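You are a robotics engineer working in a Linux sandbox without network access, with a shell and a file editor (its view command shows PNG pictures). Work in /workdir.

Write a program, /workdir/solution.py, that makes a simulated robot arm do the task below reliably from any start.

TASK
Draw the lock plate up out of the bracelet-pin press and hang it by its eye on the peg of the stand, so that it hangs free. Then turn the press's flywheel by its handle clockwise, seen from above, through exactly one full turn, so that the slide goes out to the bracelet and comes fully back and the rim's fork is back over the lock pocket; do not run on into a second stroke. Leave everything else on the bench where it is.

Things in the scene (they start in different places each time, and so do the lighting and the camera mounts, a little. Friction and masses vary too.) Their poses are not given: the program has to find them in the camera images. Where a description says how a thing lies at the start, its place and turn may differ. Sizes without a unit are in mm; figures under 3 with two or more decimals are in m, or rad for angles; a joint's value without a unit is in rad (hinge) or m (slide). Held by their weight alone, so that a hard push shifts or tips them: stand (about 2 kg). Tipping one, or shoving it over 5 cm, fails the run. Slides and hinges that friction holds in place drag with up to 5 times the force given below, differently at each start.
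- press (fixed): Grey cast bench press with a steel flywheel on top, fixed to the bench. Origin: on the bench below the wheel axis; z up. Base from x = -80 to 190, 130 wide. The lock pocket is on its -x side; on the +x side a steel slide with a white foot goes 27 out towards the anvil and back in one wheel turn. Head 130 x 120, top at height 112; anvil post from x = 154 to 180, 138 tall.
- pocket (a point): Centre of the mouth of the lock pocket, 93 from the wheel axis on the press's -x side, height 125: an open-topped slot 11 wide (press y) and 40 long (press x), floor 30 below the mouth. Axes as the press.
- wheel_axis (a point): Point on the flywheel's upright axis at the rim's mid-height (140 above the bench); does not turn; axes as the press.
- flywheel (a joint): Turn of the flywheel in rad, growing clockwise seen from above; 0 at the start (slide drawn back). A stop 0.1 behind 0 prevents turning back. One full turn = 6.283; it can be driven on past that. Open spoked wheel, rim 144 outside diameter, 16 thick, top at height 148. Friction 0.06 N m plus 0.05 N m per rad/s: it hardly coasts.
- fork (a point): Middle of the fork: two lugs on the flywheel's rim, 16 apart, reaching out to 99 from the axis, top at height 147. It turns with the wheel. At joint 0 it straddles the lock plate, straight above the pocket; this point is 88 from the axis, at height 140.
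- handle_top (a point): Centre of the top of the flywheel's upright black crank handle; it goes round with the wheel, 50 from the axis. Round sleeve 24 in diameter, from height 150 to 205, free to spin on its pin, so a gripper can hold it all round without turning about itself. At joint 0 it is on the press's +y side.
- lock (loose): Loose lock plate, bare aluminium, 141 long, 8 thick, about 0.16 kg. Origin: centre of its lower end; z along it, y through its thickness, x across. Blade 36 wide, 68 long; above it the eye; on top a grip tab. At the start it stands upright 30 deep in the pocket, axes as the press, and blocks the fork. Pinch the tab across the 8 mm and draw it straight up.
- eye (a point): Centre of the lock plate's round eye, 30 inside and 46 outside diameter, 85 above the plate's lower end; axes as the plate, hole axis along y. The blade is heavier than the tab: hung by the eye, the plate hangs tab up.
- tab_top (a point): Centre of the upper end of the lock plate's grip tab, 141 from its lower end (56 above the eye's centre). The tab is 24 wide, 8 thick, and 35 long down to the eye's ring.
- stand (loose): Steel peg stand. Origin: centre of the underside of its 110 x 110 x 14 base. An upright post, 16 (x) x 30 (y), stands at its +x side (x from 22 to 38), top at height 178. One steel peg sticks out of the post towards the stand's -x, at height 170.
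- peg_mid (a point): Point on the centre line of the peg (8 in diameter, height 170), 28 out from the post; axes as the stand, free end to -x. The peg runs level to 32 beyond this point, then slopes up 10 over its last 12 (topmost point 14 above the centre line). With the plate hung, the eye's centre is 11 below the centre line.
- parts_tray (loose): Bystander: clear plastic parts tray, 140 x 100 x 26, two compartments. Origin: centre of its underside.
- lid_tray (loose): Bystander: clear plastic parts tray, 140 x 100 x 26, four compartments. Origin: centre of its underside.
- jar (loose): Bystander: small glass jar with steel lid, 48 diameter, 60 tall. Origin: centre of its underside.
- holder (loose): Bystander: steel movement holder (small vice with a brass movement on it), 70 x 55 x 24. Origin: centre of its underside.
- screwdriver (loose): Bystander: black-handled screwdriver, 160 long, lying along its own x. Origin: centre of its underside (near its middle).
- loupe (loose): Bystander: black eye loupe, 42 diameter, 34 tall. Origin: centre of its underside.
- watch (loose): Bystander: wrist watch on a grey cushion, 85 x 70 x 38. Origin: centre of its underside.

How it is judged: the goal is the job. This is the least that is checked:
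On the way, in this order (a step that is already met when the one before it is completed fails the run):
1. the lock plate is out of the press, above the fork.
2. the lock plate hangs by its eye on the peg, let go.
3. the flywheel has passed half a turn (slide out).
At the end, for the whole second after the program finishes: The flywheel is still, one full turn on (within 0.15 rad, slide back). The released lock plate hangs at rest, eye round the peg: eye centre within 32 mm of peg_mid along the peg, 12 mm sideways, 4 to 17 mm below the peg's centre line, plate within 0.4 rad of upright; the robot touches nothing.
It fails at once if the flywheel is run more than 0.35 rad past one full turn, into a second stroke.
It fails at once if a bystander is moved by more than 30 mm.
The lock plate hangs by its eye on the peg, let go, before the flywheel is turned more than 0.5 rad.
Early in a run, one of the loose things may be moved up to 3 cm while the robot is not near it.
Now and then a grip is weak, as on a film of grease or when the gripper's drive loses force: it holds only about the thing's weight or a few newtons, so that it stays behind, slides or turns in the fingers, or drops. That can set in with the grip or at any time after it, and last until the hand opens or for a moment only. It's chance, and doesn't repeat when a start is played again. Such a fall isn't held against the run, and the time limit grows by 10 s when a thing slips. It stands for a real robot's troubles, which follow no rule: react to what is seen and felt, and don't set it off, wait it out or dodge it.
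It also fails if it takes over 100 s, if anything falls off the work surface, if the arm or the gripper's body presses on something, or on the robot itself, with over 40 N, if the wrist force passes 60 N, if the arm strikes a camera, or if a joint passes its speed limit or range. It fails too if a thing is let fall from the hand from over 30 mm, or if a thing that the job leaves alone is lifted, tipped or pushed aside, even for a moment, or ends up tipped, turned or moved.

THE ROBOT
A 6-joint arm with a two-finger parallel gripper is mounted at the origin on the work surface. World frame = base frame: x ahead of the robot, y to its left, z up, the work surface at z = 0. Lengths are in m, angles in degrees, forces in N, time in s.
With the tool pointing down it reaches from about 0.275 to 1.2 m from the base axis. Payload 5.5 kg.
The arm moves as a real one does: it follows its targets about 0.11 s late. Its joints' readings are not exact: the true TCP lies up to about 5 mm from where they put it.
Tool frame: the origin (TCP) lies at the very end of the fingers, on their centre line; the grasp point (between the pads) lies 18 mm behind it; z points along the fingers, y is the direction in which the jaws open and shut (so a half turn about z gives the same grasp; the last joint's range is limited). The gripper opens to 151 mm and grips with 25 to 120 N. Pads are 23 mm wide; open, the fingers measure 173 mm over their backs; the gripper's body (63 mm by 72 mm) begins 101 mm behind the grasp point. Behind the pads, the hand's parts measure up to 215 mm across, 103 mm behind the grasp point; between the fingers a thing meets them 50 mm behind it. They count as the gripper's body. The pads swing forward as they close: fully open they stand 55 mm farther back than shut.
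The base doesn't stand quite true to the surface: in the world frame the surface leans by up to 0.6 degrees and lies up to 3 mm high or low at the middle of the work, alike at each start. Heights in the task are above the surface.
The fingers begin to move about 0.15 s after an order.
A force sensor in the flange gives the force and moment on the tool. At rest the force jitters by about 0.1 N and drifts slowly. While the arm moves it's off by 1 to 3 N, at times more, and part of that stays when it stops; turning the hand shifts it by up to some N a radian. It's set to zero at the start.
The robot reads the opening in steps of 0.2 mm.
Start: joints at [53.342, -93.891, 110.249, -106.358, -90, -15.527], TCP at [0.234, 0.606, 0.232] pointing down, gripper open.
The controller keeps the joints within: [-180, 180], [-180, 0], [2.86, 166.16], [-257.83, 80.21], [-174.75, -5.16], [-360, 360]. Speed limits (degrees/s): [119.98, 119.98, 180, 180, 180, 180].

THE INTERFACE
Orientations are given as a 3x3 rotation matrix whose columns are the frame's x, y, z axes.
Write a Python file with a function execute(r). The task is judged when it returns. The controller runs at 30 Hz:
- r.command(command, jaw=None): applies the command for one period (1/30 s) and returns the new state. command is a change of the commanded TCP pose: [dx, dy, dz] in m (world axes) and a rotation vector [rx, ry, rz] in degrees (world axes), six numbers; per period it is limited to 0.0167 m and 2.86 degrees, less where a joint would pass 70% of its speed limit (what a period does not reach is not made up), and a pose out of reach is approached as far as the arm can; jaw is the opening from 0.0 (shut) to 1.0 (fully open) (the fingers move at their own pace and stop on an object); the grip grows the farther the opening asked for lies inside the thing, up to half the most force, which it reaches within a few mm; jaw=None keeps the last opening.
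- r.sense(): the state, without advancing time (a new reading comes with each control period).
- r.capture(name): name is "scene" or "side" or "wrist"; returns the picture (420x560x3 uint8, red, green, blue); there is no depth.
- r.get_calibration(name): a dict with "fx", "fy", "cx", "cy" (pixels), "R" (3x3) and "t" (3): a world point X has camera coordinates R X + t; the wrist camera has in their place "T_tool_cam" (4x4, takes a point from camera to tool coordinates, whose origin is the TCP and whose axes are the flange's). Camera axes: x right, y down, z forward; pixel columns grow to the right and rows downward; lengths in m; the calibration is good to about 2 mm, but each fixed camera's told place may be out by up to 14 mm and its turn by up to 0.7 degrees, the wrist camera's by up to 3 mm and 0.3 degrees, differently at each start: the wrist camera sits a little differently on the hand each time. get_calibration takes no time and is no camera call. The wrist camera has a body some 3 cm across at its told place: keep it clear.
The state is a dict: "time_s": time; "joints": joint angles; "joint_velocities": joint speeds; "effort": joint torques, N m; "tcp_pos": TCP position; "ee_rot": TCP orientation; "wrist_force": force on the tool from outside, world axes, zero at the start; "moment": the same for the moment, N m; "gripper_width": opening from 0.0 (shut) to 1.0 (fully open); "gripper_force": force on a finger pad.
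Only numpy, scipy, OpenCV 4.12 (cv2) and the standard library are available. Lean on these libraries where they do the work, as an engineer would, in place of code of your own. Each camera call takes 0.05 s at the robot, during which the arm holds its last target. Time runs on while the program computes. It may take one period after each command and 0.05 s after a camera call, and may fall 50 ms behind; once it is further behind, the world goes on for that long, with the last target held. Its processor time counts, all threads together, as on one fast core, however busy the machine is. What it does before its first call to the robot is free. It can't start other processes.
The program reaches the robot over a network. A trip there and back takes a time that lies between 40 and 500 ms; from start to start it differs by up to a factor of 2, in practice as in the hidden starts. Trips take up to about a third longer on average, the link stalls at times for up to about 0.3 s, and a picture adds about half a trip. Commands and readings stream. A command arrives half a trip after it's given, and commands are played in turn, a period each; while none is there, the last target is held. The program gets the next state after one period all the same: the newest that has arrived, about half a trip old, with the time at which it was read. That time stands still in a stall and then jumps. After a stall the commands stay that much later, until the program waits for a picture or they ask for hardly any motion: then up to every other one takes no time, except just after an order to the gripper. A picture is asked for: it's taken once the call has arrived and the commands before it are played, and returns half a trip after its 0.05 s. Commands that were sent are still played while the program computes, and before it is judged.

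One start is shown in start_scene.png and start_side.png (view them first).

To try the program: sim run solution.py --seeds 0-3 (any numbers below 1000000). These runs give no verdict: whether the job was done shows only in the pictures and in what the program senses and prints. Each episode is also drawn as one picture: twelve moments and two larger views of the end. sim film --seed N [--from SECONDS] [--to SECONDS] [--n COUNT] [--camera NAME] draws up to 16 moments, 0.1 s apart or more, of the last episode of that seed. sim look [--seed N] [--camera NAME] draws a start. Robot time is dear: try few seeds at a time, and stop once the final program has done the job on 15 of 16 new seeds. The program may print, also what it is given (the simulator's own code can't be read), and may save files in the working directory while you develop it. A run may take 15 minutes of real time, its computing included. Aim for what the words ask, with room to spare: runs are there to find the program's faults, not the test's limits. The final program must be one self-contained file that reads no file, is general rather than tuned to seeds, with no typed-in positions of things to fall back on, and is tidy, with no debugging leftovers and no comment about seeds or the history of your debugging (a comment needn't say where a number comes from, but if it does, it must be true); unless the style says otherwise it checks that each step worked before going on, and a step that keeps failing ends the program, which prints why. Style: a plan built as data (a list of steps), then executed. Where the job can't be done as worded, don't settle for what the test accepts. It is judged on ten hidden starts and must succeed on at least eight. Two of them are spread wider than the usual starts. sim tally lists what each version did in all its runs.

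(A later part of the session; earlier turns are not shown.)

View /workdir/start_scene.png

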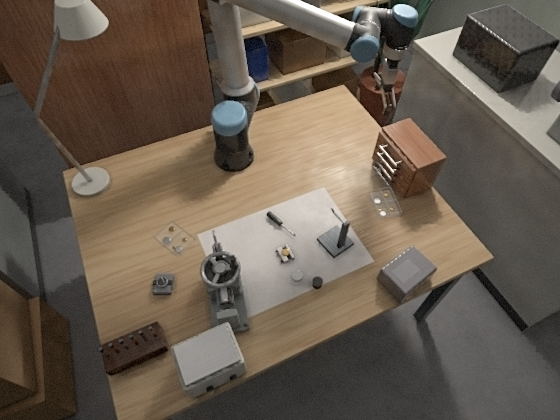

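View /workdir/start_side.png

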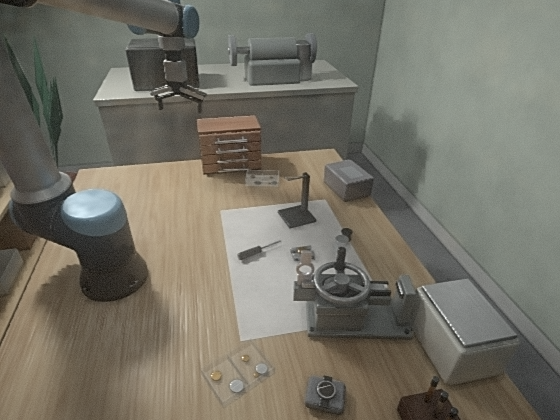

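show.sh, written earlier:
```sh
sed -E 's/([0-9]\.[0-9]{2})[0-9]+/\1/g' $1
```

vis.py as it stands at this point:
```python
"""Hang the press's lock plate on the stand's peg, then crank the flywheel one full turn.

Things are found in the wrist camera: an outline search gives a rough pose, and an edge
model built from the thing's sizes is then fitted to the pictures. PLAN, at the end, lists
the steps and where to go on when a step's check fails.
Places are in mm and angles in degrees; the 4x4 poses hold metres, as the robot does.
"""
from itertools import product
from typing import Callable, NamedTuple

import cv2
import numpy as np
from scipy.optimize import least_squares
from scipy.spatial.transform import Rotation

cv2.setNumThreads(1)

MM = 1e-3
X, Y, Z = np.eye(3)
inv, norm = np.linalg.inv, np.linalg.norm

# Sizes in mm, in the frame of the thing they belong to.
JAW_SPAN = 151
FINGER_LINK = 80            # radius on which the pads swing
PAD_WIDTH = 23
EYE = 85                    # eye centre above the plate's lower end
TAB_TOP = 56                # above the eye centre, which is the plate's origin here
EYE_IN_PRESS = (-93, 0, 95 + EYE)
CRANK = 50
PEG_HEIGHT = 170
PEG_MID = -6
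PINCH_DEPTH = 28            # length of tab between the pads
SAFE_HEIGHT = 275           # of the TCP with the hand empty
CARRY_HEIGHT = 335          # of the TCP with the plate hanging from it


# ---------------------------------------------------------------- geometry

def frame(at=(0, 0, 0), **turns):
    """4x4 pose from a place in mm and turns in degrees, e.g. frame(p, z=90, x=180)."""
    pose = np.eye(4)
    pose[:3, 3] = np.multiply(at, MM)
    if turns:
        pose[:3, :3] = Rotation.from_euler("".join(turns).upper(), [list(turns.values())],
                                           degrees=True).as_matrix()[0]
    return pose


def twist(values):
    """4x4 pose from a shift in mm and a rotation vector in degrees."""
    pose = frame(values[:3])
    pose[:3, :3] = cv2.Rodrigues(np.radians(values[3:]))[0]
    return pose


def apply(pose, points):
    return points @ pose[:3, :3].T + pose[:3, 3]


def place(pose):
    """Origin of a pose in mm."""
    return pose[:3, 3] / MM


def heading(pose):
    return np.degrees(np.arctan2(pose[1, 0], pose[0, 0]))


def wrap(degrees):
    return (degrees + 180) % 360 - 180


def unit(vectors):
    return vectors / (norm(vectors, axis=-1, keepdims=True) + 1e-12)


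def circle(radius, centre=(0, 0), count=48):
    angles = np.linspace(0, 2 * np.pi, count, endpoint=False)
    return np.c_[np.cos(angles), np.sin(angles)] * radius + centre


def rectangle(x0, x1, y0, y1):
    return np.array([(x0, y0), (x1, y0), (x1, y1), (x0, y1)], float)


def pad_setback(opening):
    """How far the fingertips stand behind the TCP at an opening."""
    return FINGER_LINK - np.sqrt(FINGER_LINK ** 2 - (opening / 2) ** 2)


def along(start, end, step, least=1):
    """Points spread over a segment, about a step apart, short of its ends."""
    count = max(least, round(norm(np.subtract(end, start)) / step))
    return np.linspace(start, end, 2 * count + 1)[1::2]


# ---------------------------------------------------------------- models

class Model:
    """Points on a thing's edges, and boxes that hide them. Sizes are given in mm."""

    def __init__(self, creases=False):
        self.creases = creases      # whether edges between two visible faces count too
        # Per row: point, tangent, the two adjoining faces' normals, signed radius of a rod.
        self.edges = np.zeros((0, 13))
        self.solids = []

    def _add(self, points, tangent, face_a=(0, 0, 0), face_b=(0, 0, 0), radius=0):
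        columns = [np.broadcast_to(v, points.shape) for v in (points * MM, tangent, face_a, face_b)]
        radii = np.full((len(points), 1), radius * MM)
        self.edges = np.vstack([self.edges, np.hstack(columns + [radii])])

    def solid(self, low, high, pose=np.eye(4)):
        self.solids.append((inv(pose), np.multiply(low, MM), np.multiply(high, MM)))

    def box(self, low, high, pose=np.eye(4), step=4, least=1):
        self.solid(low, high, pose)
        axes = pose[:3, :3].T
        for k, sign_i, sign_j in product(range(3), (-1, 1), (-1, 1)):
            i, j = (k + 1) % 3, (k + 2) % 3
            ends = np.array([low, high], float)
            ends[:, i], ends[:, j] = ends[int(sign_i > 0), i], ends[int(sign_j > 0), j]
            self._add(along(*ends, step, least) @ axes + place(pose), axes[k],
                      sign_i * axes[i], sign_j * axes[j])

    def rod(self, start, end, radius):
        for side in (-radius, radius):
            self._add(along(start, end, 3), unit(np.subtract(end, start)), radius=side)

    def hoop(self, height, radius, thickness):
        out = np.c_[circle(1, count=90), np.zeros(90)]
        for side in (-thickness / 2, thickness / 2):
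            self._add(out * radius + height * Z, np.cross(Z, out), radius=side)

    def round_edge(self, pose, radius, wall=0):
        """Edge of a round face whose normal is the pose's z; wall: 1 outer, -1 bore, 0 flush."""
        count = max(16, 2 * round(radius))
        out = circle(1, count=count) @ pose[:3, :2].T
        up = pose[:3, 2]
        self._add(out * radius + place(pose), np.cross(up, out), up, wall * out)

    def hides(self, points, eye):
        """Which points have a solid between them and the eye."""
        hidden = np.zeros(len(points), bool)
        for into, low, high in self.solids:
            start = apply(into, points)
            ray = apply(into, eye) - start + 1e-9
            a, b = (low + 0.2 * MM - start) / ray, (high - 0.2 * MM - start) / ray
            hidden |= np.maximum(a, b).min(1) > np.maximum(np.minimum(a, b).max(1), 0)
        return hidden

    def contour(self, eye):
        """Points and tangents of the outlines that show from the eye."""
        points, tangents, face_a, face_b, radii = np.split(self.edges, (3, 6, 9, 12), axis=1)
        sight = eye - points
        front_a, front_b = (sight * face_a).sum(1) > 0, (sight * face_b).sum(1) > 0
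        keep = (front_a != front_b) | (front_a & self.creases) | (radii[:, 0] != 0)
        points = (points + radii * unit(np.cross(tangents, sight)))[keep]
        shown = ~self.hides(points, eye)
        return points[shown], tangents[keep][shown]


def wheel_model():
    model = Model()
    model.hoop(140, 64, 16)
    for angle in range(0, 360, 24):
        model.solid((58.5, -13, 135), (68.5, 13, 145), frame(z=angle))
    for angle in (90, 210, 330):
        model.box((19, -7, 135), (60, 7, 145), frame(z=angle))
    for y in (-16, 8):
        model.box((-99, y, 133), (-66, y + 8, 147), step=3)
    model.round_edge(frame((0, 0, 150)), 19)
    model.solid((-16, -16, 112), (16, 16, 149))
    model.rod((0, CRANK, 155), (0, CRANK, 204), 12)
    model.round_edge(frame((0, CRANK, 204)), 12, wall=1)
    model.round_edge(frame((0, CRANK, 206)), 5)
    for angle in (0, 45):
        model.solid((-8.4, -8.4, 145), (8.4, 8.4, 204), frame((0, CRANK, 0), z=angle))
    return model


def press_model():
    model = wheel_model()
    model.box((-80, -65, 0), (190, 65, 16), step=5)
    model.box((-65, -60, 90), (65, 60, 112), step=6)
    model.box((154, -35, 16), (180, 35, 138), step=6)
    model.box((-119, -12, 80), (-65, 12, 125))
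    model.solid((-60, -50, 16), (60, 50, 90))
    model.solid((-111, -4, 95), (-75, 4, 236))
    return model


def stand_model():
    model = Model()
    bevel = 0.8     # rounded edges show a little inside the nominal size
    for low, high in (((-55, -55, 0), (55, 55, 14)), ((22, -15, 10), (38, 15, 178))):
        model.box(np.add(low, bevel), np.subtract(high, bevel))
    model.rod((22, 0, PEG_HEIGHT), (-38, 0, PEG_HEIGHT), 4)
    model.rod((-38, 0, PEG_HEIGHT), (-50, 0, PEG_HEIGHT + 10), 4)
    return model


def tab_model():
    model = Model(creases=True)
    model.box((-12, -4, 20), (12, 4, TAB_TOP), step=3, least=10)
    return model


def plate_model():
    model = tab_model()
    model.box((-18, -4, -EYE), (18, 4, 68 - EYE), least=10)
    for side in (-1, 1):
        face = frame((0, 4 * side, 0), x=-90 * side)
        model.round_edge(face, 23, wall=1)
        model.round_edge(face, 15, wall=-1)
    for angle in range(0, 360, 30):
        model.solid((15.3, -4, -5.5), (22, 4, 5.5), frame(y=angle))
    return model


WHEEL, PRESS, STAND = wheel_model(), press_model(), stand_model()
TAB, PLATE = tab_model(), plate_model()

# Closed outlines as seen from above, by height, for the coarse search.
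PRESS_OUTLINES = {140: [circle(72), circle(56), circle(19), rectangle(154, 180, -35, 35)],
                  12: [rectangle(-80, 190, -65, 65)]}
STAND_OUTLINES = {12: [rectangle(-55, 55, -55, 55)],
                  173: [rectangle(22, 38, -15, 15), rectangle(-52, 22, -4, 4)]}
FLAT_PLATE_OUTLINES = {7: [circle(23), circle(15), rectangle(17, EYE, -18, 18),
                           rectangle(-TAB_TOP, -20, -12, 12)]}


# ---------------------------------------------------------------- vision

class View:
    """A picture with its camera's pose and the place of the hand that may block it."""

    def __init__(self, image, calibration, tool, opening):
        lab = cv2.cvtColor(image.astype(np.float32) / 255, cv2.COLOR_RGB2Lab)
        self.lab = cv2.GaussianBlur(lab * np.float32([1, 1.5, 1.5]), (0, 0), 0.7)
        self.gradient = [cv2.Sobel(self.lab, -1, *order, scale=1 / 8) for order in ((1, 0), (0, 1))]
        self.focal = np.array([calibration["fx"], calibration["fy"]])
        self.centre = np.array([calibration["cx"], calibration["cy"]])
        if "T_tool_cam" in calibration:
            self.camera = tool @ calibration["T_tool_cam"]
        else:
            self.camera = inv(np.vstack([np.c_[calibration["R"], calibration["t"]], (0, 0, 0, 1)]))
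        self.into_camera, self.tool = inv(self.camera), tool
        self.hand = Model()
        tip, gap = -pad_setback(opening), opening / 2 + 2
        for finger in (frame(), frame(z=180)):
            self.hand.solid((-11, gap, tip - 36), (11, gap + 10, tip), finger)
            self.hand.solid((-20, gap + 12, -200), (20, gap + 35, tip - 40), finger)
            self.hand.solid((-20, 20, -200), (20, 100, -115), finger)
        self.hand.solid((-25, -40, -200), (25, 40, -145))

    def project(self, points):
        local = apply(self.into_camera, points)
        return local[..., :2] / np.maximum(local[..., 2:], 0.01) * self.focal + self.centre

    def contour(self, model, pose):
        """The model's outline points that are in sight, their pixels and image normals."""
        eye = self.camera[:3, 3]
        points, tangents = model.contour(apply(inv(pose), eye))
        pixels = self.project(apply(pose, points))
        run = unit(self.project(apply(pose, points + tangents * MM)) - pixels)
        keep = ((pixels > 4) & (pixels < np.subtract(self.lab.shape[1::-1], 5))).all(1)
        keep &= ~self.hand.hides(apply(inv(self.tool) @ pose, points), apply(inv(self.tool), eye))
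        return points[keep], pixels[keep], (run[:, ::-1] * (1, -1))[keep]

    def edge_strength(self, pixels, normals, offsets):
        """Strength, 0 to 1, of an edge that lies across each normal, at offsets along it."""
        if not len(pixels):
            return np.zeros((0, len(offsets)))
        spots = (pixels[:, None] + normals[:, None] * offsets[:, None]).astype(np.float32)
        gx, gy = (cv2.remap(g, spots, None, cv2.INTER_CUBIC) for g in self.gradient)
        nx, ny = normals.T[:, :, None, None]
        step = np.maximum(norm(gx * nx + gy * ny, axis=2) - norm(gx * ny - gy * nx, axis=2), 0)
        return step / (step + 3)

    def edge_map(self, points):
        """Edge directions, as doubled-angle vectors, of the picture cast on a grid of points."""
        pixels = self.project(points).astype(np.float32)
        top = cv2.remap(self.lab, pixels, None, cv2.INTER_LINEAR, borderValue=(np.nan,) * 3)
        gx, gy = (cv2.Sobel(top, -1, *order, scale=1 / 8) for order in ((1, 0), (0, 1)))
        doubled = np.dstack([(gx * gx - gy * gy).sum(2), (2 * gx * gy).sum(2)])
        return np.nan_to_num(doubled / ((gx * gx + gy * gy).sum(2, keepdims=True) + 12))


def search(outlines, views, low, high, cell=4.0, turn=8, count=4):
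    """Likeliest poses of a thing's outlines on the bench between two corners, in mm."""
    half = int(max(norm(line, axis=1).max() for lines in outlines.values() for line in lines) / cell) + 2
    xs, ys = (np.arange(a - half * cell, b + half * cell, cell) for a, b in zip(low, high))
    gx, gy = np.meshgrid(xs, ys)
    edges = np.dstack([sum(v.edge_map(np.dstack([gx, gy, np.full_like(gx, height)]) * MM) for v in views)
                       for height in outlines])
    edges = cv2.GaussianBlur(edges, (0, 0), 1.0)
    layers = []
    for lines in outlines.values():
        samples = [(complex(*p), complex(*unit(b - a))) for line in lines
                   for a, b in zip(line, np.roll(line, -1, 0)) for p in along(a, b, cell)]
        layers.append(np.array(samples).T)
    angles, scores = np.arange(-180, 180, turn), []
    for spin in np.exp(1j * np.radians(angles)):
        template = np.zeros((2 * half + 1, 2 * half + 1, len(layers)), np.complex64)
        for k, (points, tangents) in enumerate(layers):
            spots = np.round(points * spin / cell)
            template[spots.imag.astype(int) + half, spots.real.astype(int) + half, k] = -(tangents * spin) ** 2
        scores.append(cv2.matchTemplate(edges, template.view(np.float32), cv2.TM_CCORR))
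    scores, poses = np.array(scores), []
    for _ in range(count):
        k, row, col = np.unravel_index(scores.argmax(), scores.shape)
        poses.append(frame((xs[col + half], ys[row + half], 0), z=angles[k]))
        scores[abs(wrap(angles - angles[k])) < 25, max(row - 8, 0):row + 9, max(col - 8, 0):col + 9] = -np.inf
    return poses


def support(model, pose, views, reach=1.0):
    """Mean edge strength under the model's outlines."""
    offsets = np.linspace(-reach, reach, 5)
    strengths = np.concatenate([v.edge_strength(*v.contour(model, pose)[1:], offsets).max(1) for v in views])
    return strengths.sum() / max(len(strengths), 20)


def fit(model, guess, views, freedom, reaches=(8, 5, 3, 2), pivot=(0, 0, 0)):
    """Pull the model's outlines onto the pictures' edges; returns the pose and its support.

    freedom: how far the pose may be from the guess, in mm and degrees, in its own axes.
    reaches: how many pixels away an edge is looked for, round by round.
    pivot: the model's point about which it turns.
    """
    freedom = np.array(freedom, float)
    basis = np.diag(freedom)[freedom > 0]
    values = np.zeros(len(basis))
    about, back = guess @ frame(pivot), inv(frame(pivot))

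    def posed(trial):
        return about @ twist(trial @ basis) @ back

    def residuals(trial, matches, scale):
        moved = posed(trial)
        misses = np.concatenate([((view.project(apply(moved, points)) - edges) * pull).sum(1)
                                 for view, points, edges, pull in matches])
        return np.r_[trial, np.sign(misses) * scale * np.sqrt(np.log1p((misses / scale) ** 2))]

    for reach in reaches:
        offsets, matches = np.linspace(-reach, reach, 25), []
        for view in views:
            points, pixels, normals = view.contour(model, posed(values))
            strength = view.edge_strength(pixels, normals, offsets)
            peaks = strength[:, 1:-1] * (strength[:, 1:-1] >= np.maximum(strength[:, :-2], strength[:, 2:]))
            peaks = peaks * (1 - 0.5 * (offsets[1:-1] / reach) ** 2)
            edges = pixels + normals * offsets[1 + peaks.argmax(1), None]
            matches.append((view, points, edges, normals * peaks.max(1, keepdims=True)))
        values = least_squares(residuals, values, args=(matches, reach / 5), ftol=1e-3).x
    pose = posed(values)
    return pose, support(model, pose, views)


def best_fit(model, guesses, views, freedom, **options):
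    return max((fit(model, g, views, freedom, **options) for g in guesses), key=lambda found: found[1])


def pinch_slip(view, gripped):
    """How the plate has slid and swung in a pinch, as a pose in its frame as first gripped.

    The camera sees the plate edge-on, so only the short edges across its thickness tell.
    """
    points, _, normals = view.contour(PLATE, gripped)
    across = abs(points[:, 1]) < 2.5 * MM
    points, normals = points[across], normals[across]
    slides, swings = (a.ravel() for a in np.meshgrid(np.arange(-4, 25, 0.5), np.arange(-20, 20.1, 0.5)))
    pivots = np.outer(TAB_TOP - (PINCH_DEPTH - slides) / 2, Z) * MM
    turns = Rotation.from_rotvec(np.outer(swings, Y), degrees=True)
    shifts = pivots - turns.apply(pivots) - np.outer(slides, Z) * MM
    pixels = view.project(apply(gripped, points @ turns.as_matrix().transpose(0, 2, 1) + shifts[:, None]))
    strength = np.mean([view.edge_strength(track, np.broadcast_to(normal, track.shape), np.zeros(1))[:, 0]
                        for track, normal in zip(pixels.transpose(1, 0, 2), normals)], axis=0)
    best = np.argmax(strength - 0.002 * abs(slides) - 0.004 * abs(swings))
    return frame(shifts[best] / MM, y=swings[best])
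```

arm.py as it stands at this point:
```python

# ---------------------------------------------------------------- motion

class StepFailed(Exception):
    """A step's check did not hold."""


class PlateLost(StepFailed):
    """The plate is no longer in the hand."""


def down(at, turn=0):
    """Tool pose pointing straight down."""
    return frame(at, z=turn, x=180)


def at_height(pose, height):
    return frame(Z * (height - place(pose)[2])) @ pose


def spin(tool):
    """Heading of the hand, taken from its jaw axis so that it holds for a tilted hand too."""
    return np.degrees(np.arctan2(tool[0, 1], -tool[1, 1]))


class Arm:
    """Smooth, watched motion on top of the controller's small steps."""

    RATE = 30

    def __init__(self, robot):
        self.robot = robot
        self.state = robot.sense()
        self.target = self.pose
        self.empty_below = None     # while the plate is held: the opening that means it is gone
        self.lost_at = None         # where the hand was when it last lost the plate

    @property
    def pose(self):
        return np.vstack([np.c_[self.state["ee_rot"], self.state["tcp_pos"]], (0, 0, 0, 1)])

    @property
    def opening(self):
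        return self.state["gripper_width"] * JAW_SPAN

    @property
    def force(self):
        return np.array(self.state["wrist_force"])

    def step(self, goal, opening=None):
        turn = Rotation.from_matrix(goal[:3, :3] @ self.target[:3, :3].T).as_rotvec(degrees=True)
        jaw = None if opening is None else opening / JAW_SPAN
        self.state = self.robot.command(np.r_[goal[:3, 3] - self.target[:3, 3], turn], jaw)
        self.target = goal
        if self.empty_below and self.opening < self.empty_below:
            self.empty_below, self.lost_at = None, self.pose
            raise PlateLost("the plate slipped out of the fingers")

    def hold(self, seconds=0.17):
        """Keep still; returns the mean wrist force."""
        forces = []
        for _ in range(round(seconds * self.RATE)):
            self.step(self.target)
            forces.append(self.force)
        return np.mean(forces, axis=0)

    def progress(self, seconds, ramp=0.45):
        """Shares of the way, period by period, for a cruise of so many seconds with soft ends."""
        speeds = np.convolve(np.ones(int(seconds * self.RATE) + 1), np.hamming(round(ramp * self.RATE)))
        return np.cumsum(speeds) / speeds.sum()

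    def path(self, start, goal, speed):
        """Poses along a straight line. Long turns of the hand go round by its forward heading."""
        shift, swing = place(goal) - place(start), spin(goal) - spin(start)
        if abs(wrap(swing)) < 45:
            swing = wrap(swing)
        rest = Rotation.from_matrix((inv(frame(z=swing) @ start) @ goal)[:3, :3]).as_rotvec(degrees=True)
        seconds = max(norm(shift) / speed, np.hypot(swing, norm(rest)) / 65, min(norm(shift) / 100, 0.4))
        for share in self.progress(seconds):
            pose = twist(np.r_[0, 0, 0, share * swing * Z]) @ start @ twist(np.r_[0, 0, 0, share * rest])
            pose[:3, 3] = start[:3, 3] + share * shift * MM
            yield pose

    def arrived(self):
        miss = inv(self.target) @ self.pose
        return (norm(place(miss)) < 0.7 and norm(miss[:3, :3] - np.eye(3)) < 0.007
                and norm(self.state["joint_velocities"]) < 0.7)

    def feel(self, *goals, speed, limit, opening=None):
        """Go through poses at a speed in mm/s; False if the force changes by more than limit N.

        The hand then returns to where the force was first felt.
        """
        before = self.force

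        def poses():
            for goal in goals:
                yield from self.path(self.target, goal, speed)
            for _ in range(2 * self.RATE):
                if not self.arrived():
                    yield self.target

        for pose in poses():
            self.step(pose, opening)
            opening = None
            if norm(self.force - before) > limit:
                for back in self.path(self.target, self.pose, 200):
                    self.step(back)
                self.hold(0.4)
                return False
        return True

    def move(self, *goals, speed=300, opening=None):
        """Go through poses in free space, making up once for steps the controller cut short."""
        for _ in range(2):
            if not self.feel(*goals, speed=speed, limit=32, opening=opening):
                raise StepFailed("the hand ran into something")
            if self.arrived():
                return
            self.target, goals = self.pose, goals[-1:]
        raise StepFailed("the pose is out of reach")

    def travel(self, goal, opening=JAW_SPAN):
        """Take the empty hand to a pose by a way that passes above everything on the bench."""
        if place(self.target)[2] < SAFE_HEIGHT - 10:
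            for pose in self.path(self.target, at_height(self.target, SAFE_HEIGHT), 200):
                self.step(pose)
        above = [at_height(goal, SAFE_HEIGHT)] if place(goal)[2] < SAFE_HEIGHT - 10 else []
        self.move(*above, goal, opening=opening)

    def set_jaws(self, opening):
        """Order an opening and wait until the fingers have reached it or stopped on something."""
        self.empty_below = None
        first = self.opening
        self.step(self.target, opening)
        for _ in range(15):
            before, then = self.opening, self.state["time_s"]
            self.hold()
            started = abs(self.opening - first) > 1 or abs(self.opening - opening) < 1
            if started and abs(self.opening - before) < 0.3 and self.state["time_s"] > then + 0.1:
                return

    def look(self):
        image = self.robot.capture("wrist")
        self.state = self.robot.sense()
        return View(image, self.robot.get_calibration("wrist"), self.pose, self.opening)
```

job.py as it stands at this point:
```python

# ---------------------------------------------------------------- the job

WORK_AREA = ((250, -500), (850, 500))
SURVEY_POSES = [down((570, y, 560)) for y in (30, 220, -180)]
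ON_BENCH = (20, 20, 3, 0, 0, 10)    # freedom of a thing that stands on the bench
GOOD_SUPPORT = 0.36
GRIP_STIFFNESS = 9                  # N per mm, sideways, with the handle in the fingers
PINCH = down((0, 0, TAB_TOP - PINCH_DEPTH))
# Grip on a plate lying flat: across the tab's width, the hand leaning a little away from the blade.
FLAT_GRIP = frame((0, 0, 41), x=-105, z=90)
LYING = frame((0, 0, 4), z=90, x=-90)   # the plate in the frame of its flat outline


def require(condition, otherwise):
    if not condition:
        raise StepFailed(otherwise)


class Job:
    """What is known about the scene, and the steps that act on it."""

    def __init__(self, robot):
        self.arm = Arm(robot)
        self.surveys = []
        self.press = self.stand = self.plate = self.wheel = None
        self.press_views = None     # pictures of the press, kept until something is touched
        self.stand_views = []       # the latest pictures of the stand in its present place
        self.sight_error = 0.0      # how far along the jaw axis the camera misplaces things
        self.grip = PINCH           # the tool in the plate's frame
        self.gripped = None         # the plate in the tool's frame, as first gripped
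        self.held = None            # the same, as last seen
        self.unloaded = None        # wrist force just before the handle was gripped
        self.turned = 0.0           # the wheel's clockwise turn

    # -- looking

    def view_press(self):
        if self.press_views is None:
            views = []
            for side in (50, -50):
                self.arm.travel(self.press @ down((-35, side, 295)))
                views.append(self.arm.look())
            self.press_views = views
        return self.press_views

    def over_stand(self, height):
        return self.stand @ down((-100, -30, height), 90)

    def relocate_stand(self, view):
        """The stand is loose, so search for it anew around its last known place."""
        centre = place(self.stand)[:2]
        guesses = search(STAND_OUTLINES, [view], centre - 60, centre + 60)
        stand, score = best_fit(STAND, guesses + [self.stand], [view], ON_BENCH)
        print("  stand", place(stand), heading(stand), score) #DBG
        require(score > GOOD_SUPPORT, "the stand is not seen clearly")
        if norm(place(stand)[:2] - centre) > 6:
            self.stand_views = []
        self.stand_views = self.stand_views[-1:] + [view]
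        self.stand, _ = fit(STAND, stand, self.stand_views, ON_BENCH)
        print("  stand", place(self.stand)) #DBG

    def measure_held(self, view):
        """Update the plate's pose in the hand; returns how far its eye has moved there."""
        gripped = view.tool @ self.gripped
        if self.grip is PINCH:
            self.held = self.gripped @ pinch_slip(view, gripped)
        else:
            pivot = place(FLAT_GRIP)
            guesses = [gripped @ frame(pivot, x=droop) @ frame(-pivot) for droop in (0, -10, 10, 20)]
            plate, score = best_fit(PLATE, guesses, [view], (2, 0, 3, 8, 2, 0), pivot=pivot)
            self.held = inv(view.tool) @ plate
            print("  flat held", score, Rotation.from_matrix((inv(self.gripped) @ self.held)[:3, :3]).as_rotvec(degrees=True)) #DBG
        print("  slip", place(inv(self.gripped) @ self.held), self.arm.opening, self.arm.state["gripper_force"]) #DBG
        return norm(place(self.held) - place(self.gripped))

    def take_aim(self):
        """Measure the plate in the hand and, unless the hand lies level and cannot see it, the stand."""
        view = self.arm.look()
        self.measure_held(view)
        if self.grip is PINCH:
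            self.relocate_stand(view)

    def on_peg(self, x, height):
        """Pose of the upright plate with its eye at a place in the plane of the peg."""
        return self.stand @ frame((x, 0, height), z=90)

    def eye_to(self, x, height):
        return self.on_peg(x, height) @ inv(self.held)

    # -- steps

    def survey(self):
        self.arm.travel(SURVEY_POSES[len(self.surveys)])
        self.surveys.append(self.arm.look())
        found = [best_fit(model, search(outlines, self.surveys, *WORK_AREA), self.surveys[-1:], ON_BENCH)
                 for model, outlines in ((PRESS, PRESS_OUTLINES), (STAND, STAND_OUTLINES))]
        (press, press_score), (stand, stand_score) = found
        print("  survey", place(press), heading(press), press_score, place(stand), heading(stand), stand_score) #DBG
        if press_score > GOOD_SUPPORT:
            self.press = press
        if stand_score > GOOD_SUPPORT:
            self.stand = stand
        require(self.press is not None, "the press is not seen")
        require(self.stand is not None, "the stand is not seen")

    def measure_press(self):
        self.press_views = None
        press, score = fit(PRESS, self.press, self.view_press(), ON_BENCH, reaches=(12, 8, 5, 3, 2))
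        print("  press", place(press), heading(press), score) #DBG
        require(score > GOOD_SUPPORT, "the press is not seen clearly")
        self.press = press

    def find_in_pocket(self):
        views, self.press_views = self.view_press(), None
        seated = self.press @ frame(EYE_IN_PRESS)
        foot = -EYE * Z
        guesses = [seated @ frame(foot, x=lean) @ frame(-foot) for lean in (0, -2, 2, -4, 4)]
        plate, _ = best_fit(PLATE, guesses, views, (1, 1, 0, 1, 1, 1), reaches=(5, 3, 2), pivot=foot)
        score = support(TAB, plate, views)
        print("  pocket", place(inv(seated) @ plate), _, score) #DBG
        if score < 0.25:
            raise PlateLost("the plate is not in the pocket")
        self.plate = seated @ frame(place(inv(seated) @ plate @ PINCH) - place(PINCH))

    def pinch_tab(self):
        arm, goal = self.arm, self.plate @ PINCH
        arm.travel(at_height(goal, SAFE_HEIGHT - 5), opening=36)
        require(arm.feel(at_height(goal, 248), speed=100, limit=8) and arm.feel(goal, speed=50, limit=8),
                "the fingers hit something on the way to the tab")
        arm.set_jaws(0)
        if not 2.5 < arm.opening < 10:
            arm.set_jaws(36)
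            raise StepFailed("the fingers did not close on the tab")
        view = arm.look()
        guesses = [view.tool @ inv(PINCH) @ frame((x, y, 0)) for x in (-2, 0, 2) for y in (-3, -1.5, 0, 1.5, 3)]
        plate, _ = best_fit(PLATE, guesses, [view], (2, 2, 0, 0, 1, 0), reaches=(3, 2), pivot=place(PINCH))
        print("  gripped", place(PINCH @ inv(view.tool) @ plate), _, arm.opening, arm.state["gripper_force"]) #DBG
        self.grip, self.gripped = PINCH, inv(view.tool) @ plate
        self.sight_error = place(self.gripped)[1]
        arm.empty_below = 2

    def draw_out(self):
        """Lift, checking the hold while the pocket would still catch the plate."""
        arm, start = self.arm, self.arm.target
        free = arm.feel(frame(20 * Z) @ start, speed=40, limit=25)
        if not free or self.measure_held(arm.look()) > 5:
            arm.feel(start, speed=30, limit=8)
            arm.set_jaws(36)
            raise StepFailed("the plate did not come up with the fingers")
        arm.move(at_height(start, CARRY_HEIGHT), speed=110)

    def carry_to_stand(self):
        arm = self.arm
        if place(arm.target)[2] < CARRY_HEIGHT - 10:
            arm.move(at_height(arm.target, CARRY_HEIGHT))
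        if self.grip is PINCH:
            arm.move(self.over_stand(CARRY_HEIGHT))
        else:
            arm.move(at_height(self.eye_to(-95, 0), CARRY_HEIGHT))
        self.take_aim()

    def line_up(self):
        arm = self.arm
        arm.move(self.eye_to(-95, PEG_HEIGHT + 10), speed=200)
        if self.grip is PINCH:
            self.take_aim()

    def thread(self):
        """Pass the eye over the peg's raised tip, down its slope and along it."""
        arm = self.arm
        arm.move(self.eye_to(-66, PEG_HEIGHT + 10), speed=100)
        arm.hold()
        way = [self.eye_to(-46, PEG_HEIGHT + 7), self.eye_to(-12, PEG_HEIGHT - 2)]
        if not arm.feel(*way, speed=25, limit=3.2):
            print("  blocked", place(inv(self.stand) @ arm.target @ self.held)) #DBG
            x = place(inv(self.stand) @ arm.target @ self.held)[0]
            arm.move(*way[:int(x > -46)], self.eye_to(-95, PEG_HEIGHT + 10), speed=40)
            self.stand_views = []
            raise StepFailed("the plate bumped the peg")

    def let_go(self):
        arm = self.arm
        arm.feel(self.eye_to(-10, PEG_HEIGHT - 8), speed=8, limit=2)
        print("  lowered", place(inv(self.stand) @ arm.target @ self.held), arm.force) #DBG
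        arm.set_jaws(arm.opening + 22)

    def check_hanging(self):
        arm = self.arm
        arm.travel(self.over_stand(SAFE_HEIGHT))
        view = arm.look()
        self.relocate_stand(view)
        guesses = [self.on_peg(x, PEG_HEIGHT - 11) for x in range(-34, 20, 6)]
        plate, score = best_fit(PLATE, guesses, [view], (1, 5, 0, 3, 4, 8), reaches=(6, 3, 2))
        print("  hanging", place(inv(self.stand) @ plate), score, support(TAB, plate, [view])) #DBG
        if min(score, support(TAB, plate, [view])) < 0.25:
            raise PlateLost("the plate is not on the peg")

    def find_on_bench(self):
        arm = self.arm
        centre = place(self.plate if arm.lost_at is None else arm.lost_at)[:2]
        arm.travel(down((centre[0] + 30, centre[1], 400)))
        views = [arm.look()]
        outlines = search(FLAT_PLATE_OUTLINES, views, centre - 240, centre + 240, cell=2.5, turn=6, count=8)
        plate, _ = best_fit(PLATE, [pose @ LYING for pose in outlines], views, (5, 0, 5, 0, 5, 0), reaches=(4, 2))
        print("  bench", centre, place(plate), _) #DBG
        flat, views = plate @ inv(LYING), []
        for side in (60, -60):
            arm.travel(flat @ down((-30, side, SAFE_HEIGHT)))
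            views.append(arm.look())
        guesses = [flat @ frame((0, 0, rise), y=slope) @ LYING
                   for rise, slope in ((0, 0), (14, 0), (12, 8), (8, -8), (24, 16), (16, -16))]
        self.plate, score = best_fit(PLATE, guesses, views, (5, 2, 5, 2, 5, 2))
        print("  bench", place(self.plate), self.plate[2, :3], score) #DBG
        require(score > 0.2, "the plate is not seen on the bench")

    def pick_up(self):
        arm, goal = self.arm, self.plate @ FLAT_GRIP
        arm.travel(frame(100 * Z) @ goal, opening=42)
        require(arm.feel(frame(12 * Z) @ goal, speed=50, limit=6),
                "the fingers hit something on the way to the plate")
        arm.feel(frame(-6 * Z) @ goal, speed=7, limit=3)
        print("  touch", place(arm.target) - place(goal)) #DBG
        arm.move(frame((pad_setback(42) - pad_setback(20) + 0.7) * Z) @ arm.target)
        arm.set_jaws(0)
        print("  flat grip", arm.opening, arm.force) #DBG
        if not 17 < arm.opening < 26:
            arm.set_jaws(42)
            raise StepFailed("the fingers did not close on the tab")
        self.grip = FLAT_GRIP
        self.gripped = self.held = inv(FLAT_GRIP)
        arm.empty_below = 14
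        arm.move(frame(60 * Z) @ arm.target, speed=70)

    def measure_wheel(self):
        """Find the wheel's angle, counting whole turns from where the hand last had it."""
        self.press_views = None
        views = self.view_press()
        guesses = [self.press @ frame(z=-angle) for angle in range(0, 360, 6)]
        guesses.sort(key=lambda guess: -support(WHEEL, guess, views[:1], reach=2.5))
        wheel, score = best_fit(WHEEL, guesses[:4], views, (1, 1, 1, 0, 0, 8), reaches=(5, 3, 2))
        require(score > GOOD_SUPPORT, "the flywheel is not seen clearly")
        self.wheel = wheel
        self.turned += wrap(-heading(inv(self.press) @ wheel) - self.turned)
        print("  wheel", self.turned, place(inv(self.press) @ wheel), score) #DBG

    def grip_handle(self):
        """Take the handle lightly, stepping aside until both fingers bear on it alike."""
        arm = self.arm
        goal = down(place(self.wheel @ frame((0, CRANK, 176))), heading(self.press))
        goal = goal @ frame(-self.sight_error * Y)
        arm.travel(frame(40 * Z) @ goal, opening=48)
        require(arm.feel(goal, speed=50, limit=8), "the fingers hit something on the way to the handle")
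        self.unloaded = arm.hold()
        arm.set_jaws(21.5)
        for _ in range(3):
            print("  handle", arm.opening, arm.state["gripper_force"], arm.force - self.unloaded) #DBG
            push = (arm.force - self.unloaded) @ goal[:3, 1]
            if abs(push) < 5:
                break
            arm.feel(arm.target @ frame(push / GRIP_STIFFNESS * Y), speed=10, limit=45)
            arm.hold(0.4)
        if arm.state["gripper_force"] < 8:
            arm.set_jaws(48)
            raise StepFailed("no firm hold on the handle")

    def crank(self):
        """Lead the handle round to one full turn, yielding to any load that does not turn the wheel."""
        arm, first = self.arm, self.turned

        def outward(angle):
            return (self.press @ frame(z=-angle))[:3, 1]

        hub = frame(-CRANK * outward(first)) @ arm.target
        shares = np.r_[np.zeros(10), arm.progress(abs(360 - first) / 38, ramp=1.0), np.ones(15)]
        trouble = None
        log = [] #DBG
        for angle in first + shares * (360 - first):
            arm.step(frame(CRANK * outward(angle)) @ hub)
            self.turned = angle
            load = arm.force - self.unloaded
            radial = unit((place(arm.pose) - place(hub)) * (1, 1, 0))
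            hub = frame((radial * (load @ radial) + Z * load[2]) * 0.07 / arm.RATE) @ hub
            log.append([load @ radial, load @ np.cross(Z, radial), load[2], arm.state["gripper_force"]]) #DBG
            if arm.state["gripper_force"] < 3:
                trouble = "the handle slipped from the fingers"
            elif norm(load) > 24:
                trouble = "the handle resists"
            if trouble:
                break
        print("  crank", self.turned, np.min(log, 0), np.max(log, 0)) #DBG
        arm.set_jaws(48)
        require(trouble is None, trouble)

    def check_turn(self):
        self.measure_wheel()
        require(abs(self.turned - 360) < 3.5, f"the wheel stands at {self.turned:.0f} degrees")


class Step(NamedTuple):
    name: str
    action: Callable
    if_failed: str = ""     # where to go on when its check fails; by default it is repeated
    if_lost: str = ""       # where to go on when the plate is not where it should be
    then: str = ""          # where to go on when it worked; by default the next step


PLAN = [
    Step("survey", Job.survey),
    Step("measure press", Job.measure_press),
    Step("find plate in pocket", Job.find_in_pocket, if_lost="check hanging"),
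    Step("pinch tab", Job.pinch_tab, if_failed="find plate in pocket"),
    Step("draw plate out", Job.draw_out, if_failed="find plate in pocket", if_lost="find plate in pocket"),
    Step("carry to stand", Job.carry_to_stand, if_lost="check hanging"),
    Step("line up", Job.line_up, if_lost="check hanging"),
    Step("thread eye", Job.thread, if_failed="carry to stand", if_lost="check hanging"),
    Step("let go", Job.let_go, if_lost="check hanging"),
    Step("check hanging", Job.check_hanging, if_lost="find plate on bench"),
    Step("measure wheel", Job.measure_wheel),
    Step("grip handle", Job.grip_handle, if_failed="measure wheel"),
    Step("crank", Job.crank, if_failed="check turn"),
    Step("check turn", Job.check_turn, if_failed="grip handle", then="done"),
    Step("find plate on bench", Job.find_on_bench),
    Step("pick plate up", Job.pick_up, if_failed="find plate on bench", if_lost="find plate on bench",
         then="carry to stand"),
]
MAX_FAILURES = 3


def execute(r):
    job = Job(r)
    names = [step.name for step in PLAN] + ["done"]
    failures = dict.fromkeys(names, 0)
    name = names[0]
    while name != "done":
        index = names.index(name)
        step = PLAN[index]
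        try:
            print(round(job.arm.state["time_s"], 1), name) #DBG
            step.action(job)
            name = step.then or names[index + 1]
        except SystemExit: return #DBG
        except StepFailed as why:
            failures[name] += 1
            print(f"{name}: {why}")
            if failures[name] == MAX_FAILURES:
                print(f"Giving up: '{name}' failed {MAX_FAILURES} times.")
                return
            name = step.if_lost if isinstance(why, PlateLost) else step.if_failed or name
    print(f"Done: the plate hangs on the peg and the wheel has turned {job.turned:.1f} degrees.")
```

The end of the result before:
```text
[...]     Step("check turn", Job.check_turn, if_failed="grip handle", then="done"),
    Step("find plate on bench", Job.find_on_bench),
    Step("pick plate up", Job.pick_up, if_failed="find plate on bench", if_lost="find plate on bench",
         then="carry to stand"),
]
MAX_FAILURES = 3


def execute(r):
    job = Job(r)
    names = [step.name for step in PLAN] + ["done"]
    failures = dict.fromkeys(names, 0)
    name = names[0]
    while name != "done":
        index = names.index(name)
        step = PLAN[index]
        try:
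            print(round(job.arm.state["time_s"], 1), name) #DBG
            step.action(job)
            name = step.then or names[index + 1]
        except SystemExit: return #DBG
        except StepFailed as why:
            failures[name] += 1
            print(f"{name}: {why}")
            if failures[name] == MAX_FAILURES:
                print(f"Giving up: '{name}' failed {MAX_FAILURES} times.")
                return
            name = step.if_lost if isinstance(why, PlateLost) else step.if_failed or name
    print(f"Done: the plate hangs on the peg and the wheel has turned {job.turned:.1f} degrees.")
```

```bash
cd /workdir; python3 - <<'E'
def rep(a,b):
    global s
    assert a in s,a
    s=s.replace(a,b)
s=open('vis.py').read()
rep("PAD_WIDTH = 23\n","TOOL_LENGTH = 380           # from the TCP back to the arm's wrist, roughly\n")
rep("CARRY_HEIGHT = 335 ","CARRY_HEIGHT = 342 ")
a=s.index("        self.hand = Model()");b=s.index("    def project")
s=s[:a]+"        self.hand = hand_model(opening)\n\n"+s[b:]
rep("WHEEL, PRESS, STAND =",'''def hand_model(opening, margin=0):
    """The gripper's bulk in the tool frame, grown by a margin."""
    model = Model()
    tip, gap = -pad_setback(opening), opening / 2 + 2
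    half_hand = [((-11, gap, tip - 36), (11, gap + 10, tip)),
                 ((-20, gap + 12, -200), (20, gap + 35, tip - 40)),
                 ((-20, 20, -200), (20, gap + 35, -115)),
                 ((-25, -1, -200), (25, 40, -145))]
    for (low, high), turn in product(half_hand, (0, 180)):
        model.solid(np.subtract(low, margin), np.add(high, margin), frame(z=turn))
    return model


WHEEL, PRESS, STAND =''')
open('vis.py','w').write(s)

s=open('arm.py').read()
rep('''class Arm:''','''def reachable(tool):
    """Whether fingers and wrist keep clear of the robot's own base and shoulder."""
    return min(norm(place(tool @ frame(-back * Z))[:2]) for back in (0, TOOL_LENGTH)) > 240


class Arm:''')
rep('''        before = self.force

''','''        require(all(map(reachable, goals)), "the place is too close to the robot's base")
        before, load = self.force, np.zeros(3)

''')
rep('''            if norm(self.force - before) > limit:''','''            load += (self.force - before - load) / 2
            if norm(load) > limit:''')
rep('''def down(at''','''def require(condition, otherwise):
    if not condition:
        raise StepFailed(otherwise)


def down(at''')
open('arm.py','w').write(s)

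s=open('job.py').read()
rep('''def require(condition, otherwise):
    if not condition:
        raise StepFailed(otherwise)


''','')
rep('''# Grip on a plate lying flat: across the tab's width, the hand leaning a little away from the blade.
FLAT_GRIP = frame((0, 0, 41), x=-105, z=90)''','''# Grips on a plate lying flat: across the tab's width, the hand leaning a little away from the blade.
FLAT_GRIPS = [frame((0, 0, 41), x=-90 - lean, z=90) for lean in (15, 27, 6)]''')
rep("pivot = place(FLAT_GRIP)","pivot = place(self.grip)")
rep('''    # -- steps
''','''    def has_room(self, tool, opening):
        """Whether the hand can come straight down to a pose without meeting the press or the stand."""
        points = np.vstack([apply(inv(tool) @ pose, model.edges[:, :3])
                            for model, pose in ((PRESS, self.press), (STAND, self.stand))])
        far_below = apply(inv(tool), -100 * Z)
        return reachable(tool) and not hand_model(opening, margin=6).hides(points, far_below).any()

    # -- steps
''')
rep('''        arm, goal = self.arm, self.plate @ FLAT_GRIP
        arm.travel(frame(100 * Z) @ goal, opening=42)
        require(arm.feel(frame(12 * Z) @ goal, speed=50, limit=6),
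                "the fingers hit something on the way to the plate")
        arm.feel(frame(-6 * Z) @ goal, speed=7, limit=3)
''','''        """Feel for the bench on both sides of the tab, then grip just above it."""
        grips = [grip for grip in FLAT_GRIPS if self.has_room(self.plate @ grip, 42)]
        require(grips, "the plate lies where the hand cannot get at it")
        arm, goal = self.arm, self.plate @ grips[0]
        arm.travel(at_height(goal, SAFE_HEIGHT), opening=42)
        require(arm.feel(frame(70 * Z) @ goal, speed=150, limit=10)
                and arm.feel(frame(8 * Z) @ goal, speed=45, limit=6),
                "the fingers hit something on the way to the plate")
        arm.feel(frame(-9 * Z) @ goal, speed=6, limit=2.5)
''')
rep("pad_setback(20) + 0.7","pad_setback(20) + 1.2")
rep("if not 17 < arm.opening < 26","if not 16 < arm.opening < 26")
rep("arm.empty_below = 14","arm.empty_below = 12")
rep("self.grip = FLAT_GRIP\n        self.gripped = self.held = inv(FLAT_GRIP)","self.grip, self.gripped = grips[0], inv(grips[0])\n        self.held = self.gripped")
rep("arm.move(frame(60 * Z) @ arm.target, speed=70)","arm.move(at_height(arm.target, CARRY_HEIGHT), speed=150)")
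rep('''        arm.travel(down((centre[0] + 30, centre[1], 400)))''','''        arm.travel(down((max(centre[0] + 30, 350), centre[1], 400)))''')
rep('''        flat, views = plate @ inv(LYING), []
        for side in (60, -60):
            arm.travel(flat @ down((-30, side, SAFE_HEIGHT)))
            views.append(arm.look())
''','''        flat, views = plate @ inv(LYING), []
        for side in (60, -60):
            viewpoint = flat @ down((-30, side, SAFE_HEIGHT))
            viewpoint[:2, 3] *= max(1, 290 / norm(place(viewpoint)[:2]))
            arm.travel(viewpoint)
            views.append(arm.look())
''')
rep("require(score > 0.2,","require(score > PLATE_SUPPORT,")
rep("< 0.25:","< PLATE_SUPPORT:")
rep("GOOD_SUPPORT = 0.36\n","GOOD_SUPPORT = 0.36                 # least support that counts as having seen a thing\nPLATE_SUPPORT = 0.25                # less for the plate, which mirrors its surroundings\n")
rep('''        if not free or self.measure_held(arm.look()) > 5:
            arm.feel(start, speed=30, limit=8)
''','''        slip = self.measure_held(arm.look())
        if not free or slip > 5 or arm.state["gripper_force"] < 20:
            above_floor = place(arm.target)[2] - place(start)[2] - slip
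            arm.feel(frame(min(0, 5 - above_floor) * Z) @ arm.target, speed=8, limit=4)
''')
rep('arm.state["gripper_force"] < 3:','arm.state["gripper_force"] < 8:')
rep('"the handle slipped from the fingers"','"the hold on the handle is gone"')
rep('Job.find_on_bench),','Job.find_on_bench, if_failed="check hanging"),')
open('job.py','w').write(s)
E
cat > inject.py <<'E'

_ex1=execute
def execute(r):
    import hashlib
    tag=hashlib.md5(repr(r.get_calibration('scene')['fx']).encode()+r.get_calibration('scene')['t'].tobytes()).hexdigest()[:4]
    # plate: (tcp height, further periods, opening, periods open); handle: periods
    z,n,w,k,h={'45a4':(.33,40,8.0,6,200),'7fcb':(.235,0,12,8,0),'5419':(.30,0,12,8,0),'3857':(.33,85,12,8,0)}[tag]
    st={'n':0,'done':False,'k':0,'h':0}
    class W:
        sense=staticmethod(r.sense);get_calibration=staticmethod(r.get_calibration);capture=staticmethod(r.capture)
        def command(s,c,jaw=None):
            x=r.sense()
            if not st['done'] and x['gripper_force']>40 and (st['n'] or x['tcp_pos'][2]>z):
                st['n']+=1
                if st['n']>n:st['done']=True;st['k']=k;print('INJECT',x['time_s'],x['tcp_pos'])
            if st['k']>0:
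                st['k']-=1;jaw=w/151 if st['k'] else 0.
            if 15<x['gripper_force']<30 and x['gripper_width']*151>21:
                st['h']+=1
                if st['h']==h:jaw=30/151;print('INJECT handle')
            return r.command(c,jaw)
    _ex1(W())
E
cat vis.py arm.py job.py inject.py logtail.py > dev_drop.py
sim run dev_drop.py --seeds 0-3 > r3.txt; sh show.sh r3.txt
```

```text
seed 0: ran (75.98 s, 3.05 s of it while the program computed)
  peaks (forces smoothed over 0.04 s; joint_speed as a share of its limit): {'wrist_N': 25.47, 'joint_speed': 0.55}
  printed:
    tag 45a4
    0.0 survey
      survey [435.54 287.04   1.59] -28.33 0.53 [ 535.75 -104.24    2.73] 13.07 0.61
    4.3 measure press
      press [437.29 288.69   2.88] -27.50 0.55
    9.7 find plate in pocket
      pocket [-0.49 -0.11 -0.  ] 0.45 0.56
    9.7 pinch tab
      gripped [-0.74 -1.43  0.  ] 0.46 4.86 61.23
    14.7 draw plate out
      slip [ 1.48  0.   -0.97] 4.86 60.22
    18.1 carry to stand
    INJECT 19.21 [0.38 0.2  0.34]
      slip [-14.19   0.     3.5 ] 3.54 55.15
      stand [ 537.97 -123.88    3.28] 13.27 0.59
      stand [ 537.78 -123.77    4.32]
    21.4 line up
      slip [  0.43   0.   -14.  ] 3.54 55.16
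      stand [ 538.47 -123.16    0.8 ] 13.40 0.66
      stand [ 537.73 -123.48    3.43]
    23.4 thread eye
    28.7 let go
      lowered [-10.  -0. 162.] [-5.39  0.01 -1.36]
    30.7 check hanging
      stand [ 537.93 -123.26    3.35] 13.21 0.61
      stand [ 538.07 -123.26    2.42]
      hanging [-12.38   0.42 159.  ] 0.49 0.56
    33.3 measure wheel
      wheel 0.24 [-0.   -0.1   0.06] 0.60
    38.4 grip handle
      handle 22.35 24.58 [ -9.58 -13.98  14.97]
      handle 22.12 23.75 [ 0.71 -0.29  3.97]
    44.2 crank
    INJECT handle
      crank 187.69 [-0.18 -1.12 -4.46  0.  ] [ 2.74  5.23  5.12 23.91]
    crank: the hold on the handle is gone
    50.4 check turn
      wheel 171.91 [-0.07 -0.06  0.37] 0.59
    check turn: the wheel stands at 172 degrees
    54.5 grip handle
      handle 22.35 24.06 [ -8.07 -18.39  14.77]
      handle 22.12 23.14 [ 2.64 -1.75  3.81]
    62.4 crank
      crank 360.0 [-1.39  2.94 -1.25 22.85] [ 4.02  4.9   5.86 23.48]
    70.1 check turn
      wheel 359.55 [-0.    0.09  0.22] 0.59
    Done: the plate hangs on the peg and the wheel has turned 359.6 degrees.
seed 1: ran (76.29 s, 3.36 s of it while the program computed)
  peaks (forces smoothed over 0.04 s; joint_speed as a share of its limit): {'wrist_N': 21.1, 'joint_speed': 0.36}
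  printed:
    tag 7fcb
    0.0 survey
      survey [ 452.38 -165.62    0.27] 25.71 0.48 [596.52 187.69   2.59] -5.70 0.57
    4.2 measure press
      press [ 450.57 -165.86   -0.33] 25.57 0.51
    8.8 find plate in pocket
      pocket [-0.17  0.07 -0.  ] 0.43 0.54
    8.8 pinch tab
      gripped [-0.72  1.99  0.  ] 0.40 4.64 61.40
    13.3 draw plate out
      slip [ 0.74  0.   -0.99] 4.64 60.28
    INJECT 15.36 [ 0.37 -0.21  0.24]
    draw plate out: the plate slipped out of the fingers
    16.0 find plate in pocket
      pocket [ 0.09 -6.87 -0.31] 0.44 0.55
    18.7 pinch tab
      gripped [-0.16  3.19  0.  ] 0.41 7.96 17.32
    23.2 draw plate out
      slip [  2.2    0.   -16.95] 6.41 17.10
    draw plate out: the plate did not come up with the fingers
    25.8 find plate in pocket
      pocket [ 0.18 -1.22 -0.04] 0.32 0.39
    29.5 pinch tab
      gripped [-0.95  2.01  0.  ] 0.43 4.64 61.33
    33.9 draw plate out
      slip [ 1.11  0.   -0.99] 4.64 60.28
    37.2 carry to stand
      slip [ 0.  0. -3.] 4.64 60.28
      stand [619.28 175.49   4.42] -5.39 0.57
      stand [618.93 175.71   5.94]
    39.4 line up
      slip [ 0.  0. -3.] 4.64 60.27
      stand [618.92 176.51   5.47] -5.49 0.57
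      stand [619.31 175.99   4.27]
    41.2 thread eye
    45.8 let go
      lowered [-10.   0. 162.] [ 1.2   1.32 -1.48]
    47.7 check hanging
      stand [619.01 175.76   4.77] -5.40 0.46
      stand [619.18 176.07   4.45]
      hanging [ -8.85  -0.49 159.  ] 0.34 0.51
    49.9 measure wheel
      wheel 0.23 [ 0.03 -0.06  0.  ] 0.51
    53.5 grip handle
      handle 22.12 24.25 [-4.36  7.59  9.99]
      handle 22.12 23.76 [ 0.75 -0.23  2.83]
    59.0 crank
      crank 360.0 [-1.29 -1.01 -4.2  23.38] [ 5.19  3.41  5.38 24.33]
    71.0 check turn
      wheel 359.47 [ 0.09 -0.08  0.09] 0.52
    Done: the plate hangs on the peg and the wheel has turned 359.5 degrees.
seed 2: ran (53.3 s, 2.87 s of it while the program computed)
  peaks (forces smoothed over 0.04 s; joint_speed as a share of its limit): {'wrist_N': 50.1, 'joint_speed': 0.55}
  printed:
    tag 5419
    0.0 survey
      survey [500.51 301.85  -1.4 ] -24.06 0.51 [ 544.83 -102.78    2.12] -25.65 0.55
    4.2 measure press
      press [499.61 305.23   2.09] -23.46 0.52
    9.5 find plate in pocket
      pocket [-0.38  0.35 -0.  ] 0.46 0.55
    9.5 pinch tab
      gripped [-0.65 -1.28  0.  ] 0.50 4.86 61.05
    14.3 draw plate out
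      slip [ 1.11  0.   -0.49] 4.86 60.13
    INJECT 16.95 [0.41 0.34 0.31]
    17.6 carry to stand
    carry to stand: the plate slipped out of the fingers
    17.7 check hanging
      stand [560.7  -92.24   1.81] -25.80 0.67
      stand [560.66 -92.17   2.39]
      hanging [ 14.14   2.63 159.  ] 0.32 0.57
    20.4 measure wheel
      wheel -0.10 [ 0.02 -0.09  0.22] 0.54
    24.7 grip handle
      handle 22.12 24.26 [-2.15 -1.15  3.98]
    29.3 crank
      crank 15.71 [-3.62  0.88  2.3  24.14] [-0.9  25.36 14.43 25.53]
    crank: the handle resists
    31.3 check turn
      wheel 4.74 [ 0.13 -0.07 -0.02] 0.53
    check turn: the wheel stands at 5 degrees
    35.0 grip handle
      handle 22.12 24.54 [-2.22 -0.85  3.97]
    39.8 crank
      crank 14.56 [-3.4   0.83  2.24 24.43] [-0.87 23.23 14.12 25.8 ]
    crank: the handle resists
    41.6 check turn
      wheel 4.82 [ 0.14 -0.07 -0.02] 0.53
    check turn: the wheel stands at 5 degrees
    45.5 grip handle
      handle 22.12 24.42 [-1.8  -1.    3.93]
    50.1 crank
      crank 14.64 [-2.86  0.67  2.22 24.31] [-0.81 22.31 13.7  25.6 ]
    crank: the handle resists
    Giving up: 'crank' failed 3 times.
seed 3: ran (53.9 s, 3.65 s of it while the program computed)
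  peaks (forces smoothed over 0.04 s; joint_speed as a share of its limit): {'wrist_N': 7.98, 'joint_speed': 0.51}
  printed:
    tag 3857
    0.0 survey
      survey [442.81 262.74   1.64] 21.64 0.57 [ 535.37 -160.65    2.08] -1.39 0.63
    4.3 measure press
      press [443.72 263.7    3.02] 21.63 0.56
    9.6 find plate in pocket
      pocket [-0.37  0.22 -0.02] 0.43 0.51
    9.6 pinch tab
      gripped [-0.04  0.16  0.  ] 0.42 4.64 61.28
    14.6 draw plate out
      slip [ 4.44  0.   -0.77] 4.64 60.30
    18.0 carry to stand
      slip [0.36 0.   1.  ] 4.64 60.30
      stand [ 554.31 -169.81    1.24] -1.05 0.65
      stand [ 554.25 -169.75    1.65]
    20.6 line up
    INJECT 21.03 [ 0.43 -0.19  0.34]
    line up: the plate slipped out of the fingers
    21.7 check hanging
      stand [ 554.67 -168.86    3.21] -1.05 0.62
      stand [ 554.22 -169.04    3.84]
      hanging [-20.14  -1.49 159.  ] 0.21 0.19
    check hanging: the plate is not on the peg
    23.9 find plate on bench
      bench [ 450.91 -175.24] [ 494.73 -170.      4.  ] 0.50
      bench [ 498.13 -170.64   12.4 ] [-0.   -1.    0.04] 0.61
    32.6 pick plate up
    pick plate up: the plate lies where the hand cannot get at it
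    32.6 find plate on bench
      bench [ 450.91 -175.24] [ 494.73 -170.1     4.  ] 0.50
      bench [ 497.31 -170.65   15.77] [ 0.01 -1.   -0.04] 0.61
    42.3 pick plate up
    pick plate up: the plate lies where the hand cannot get at it
    42.3 find plate on bench
      bench [ 450.91 -175.24] [ 494.7  -170.05    4.  ] 0.50
      bench [ 497.33 -170.63   15.84] [ 0.01 -1.   -0.03] 0.61
    52.3 pick plate up
    pick plate up: the plate lies where the hand cannot get at it
    Giving up: 'pick plate up' failed 3 times.
seed 0 drawn, picture: /workdir/pics/film_22_0.png
seed 1 drawn, picture: /workdir/pics/film_22_1.png
seed 2 drawn, picture: /workdir/pics/film_22_2.png
seed 3 drawn, picture: /workdir/pics/film_22_3.png
4 run
```

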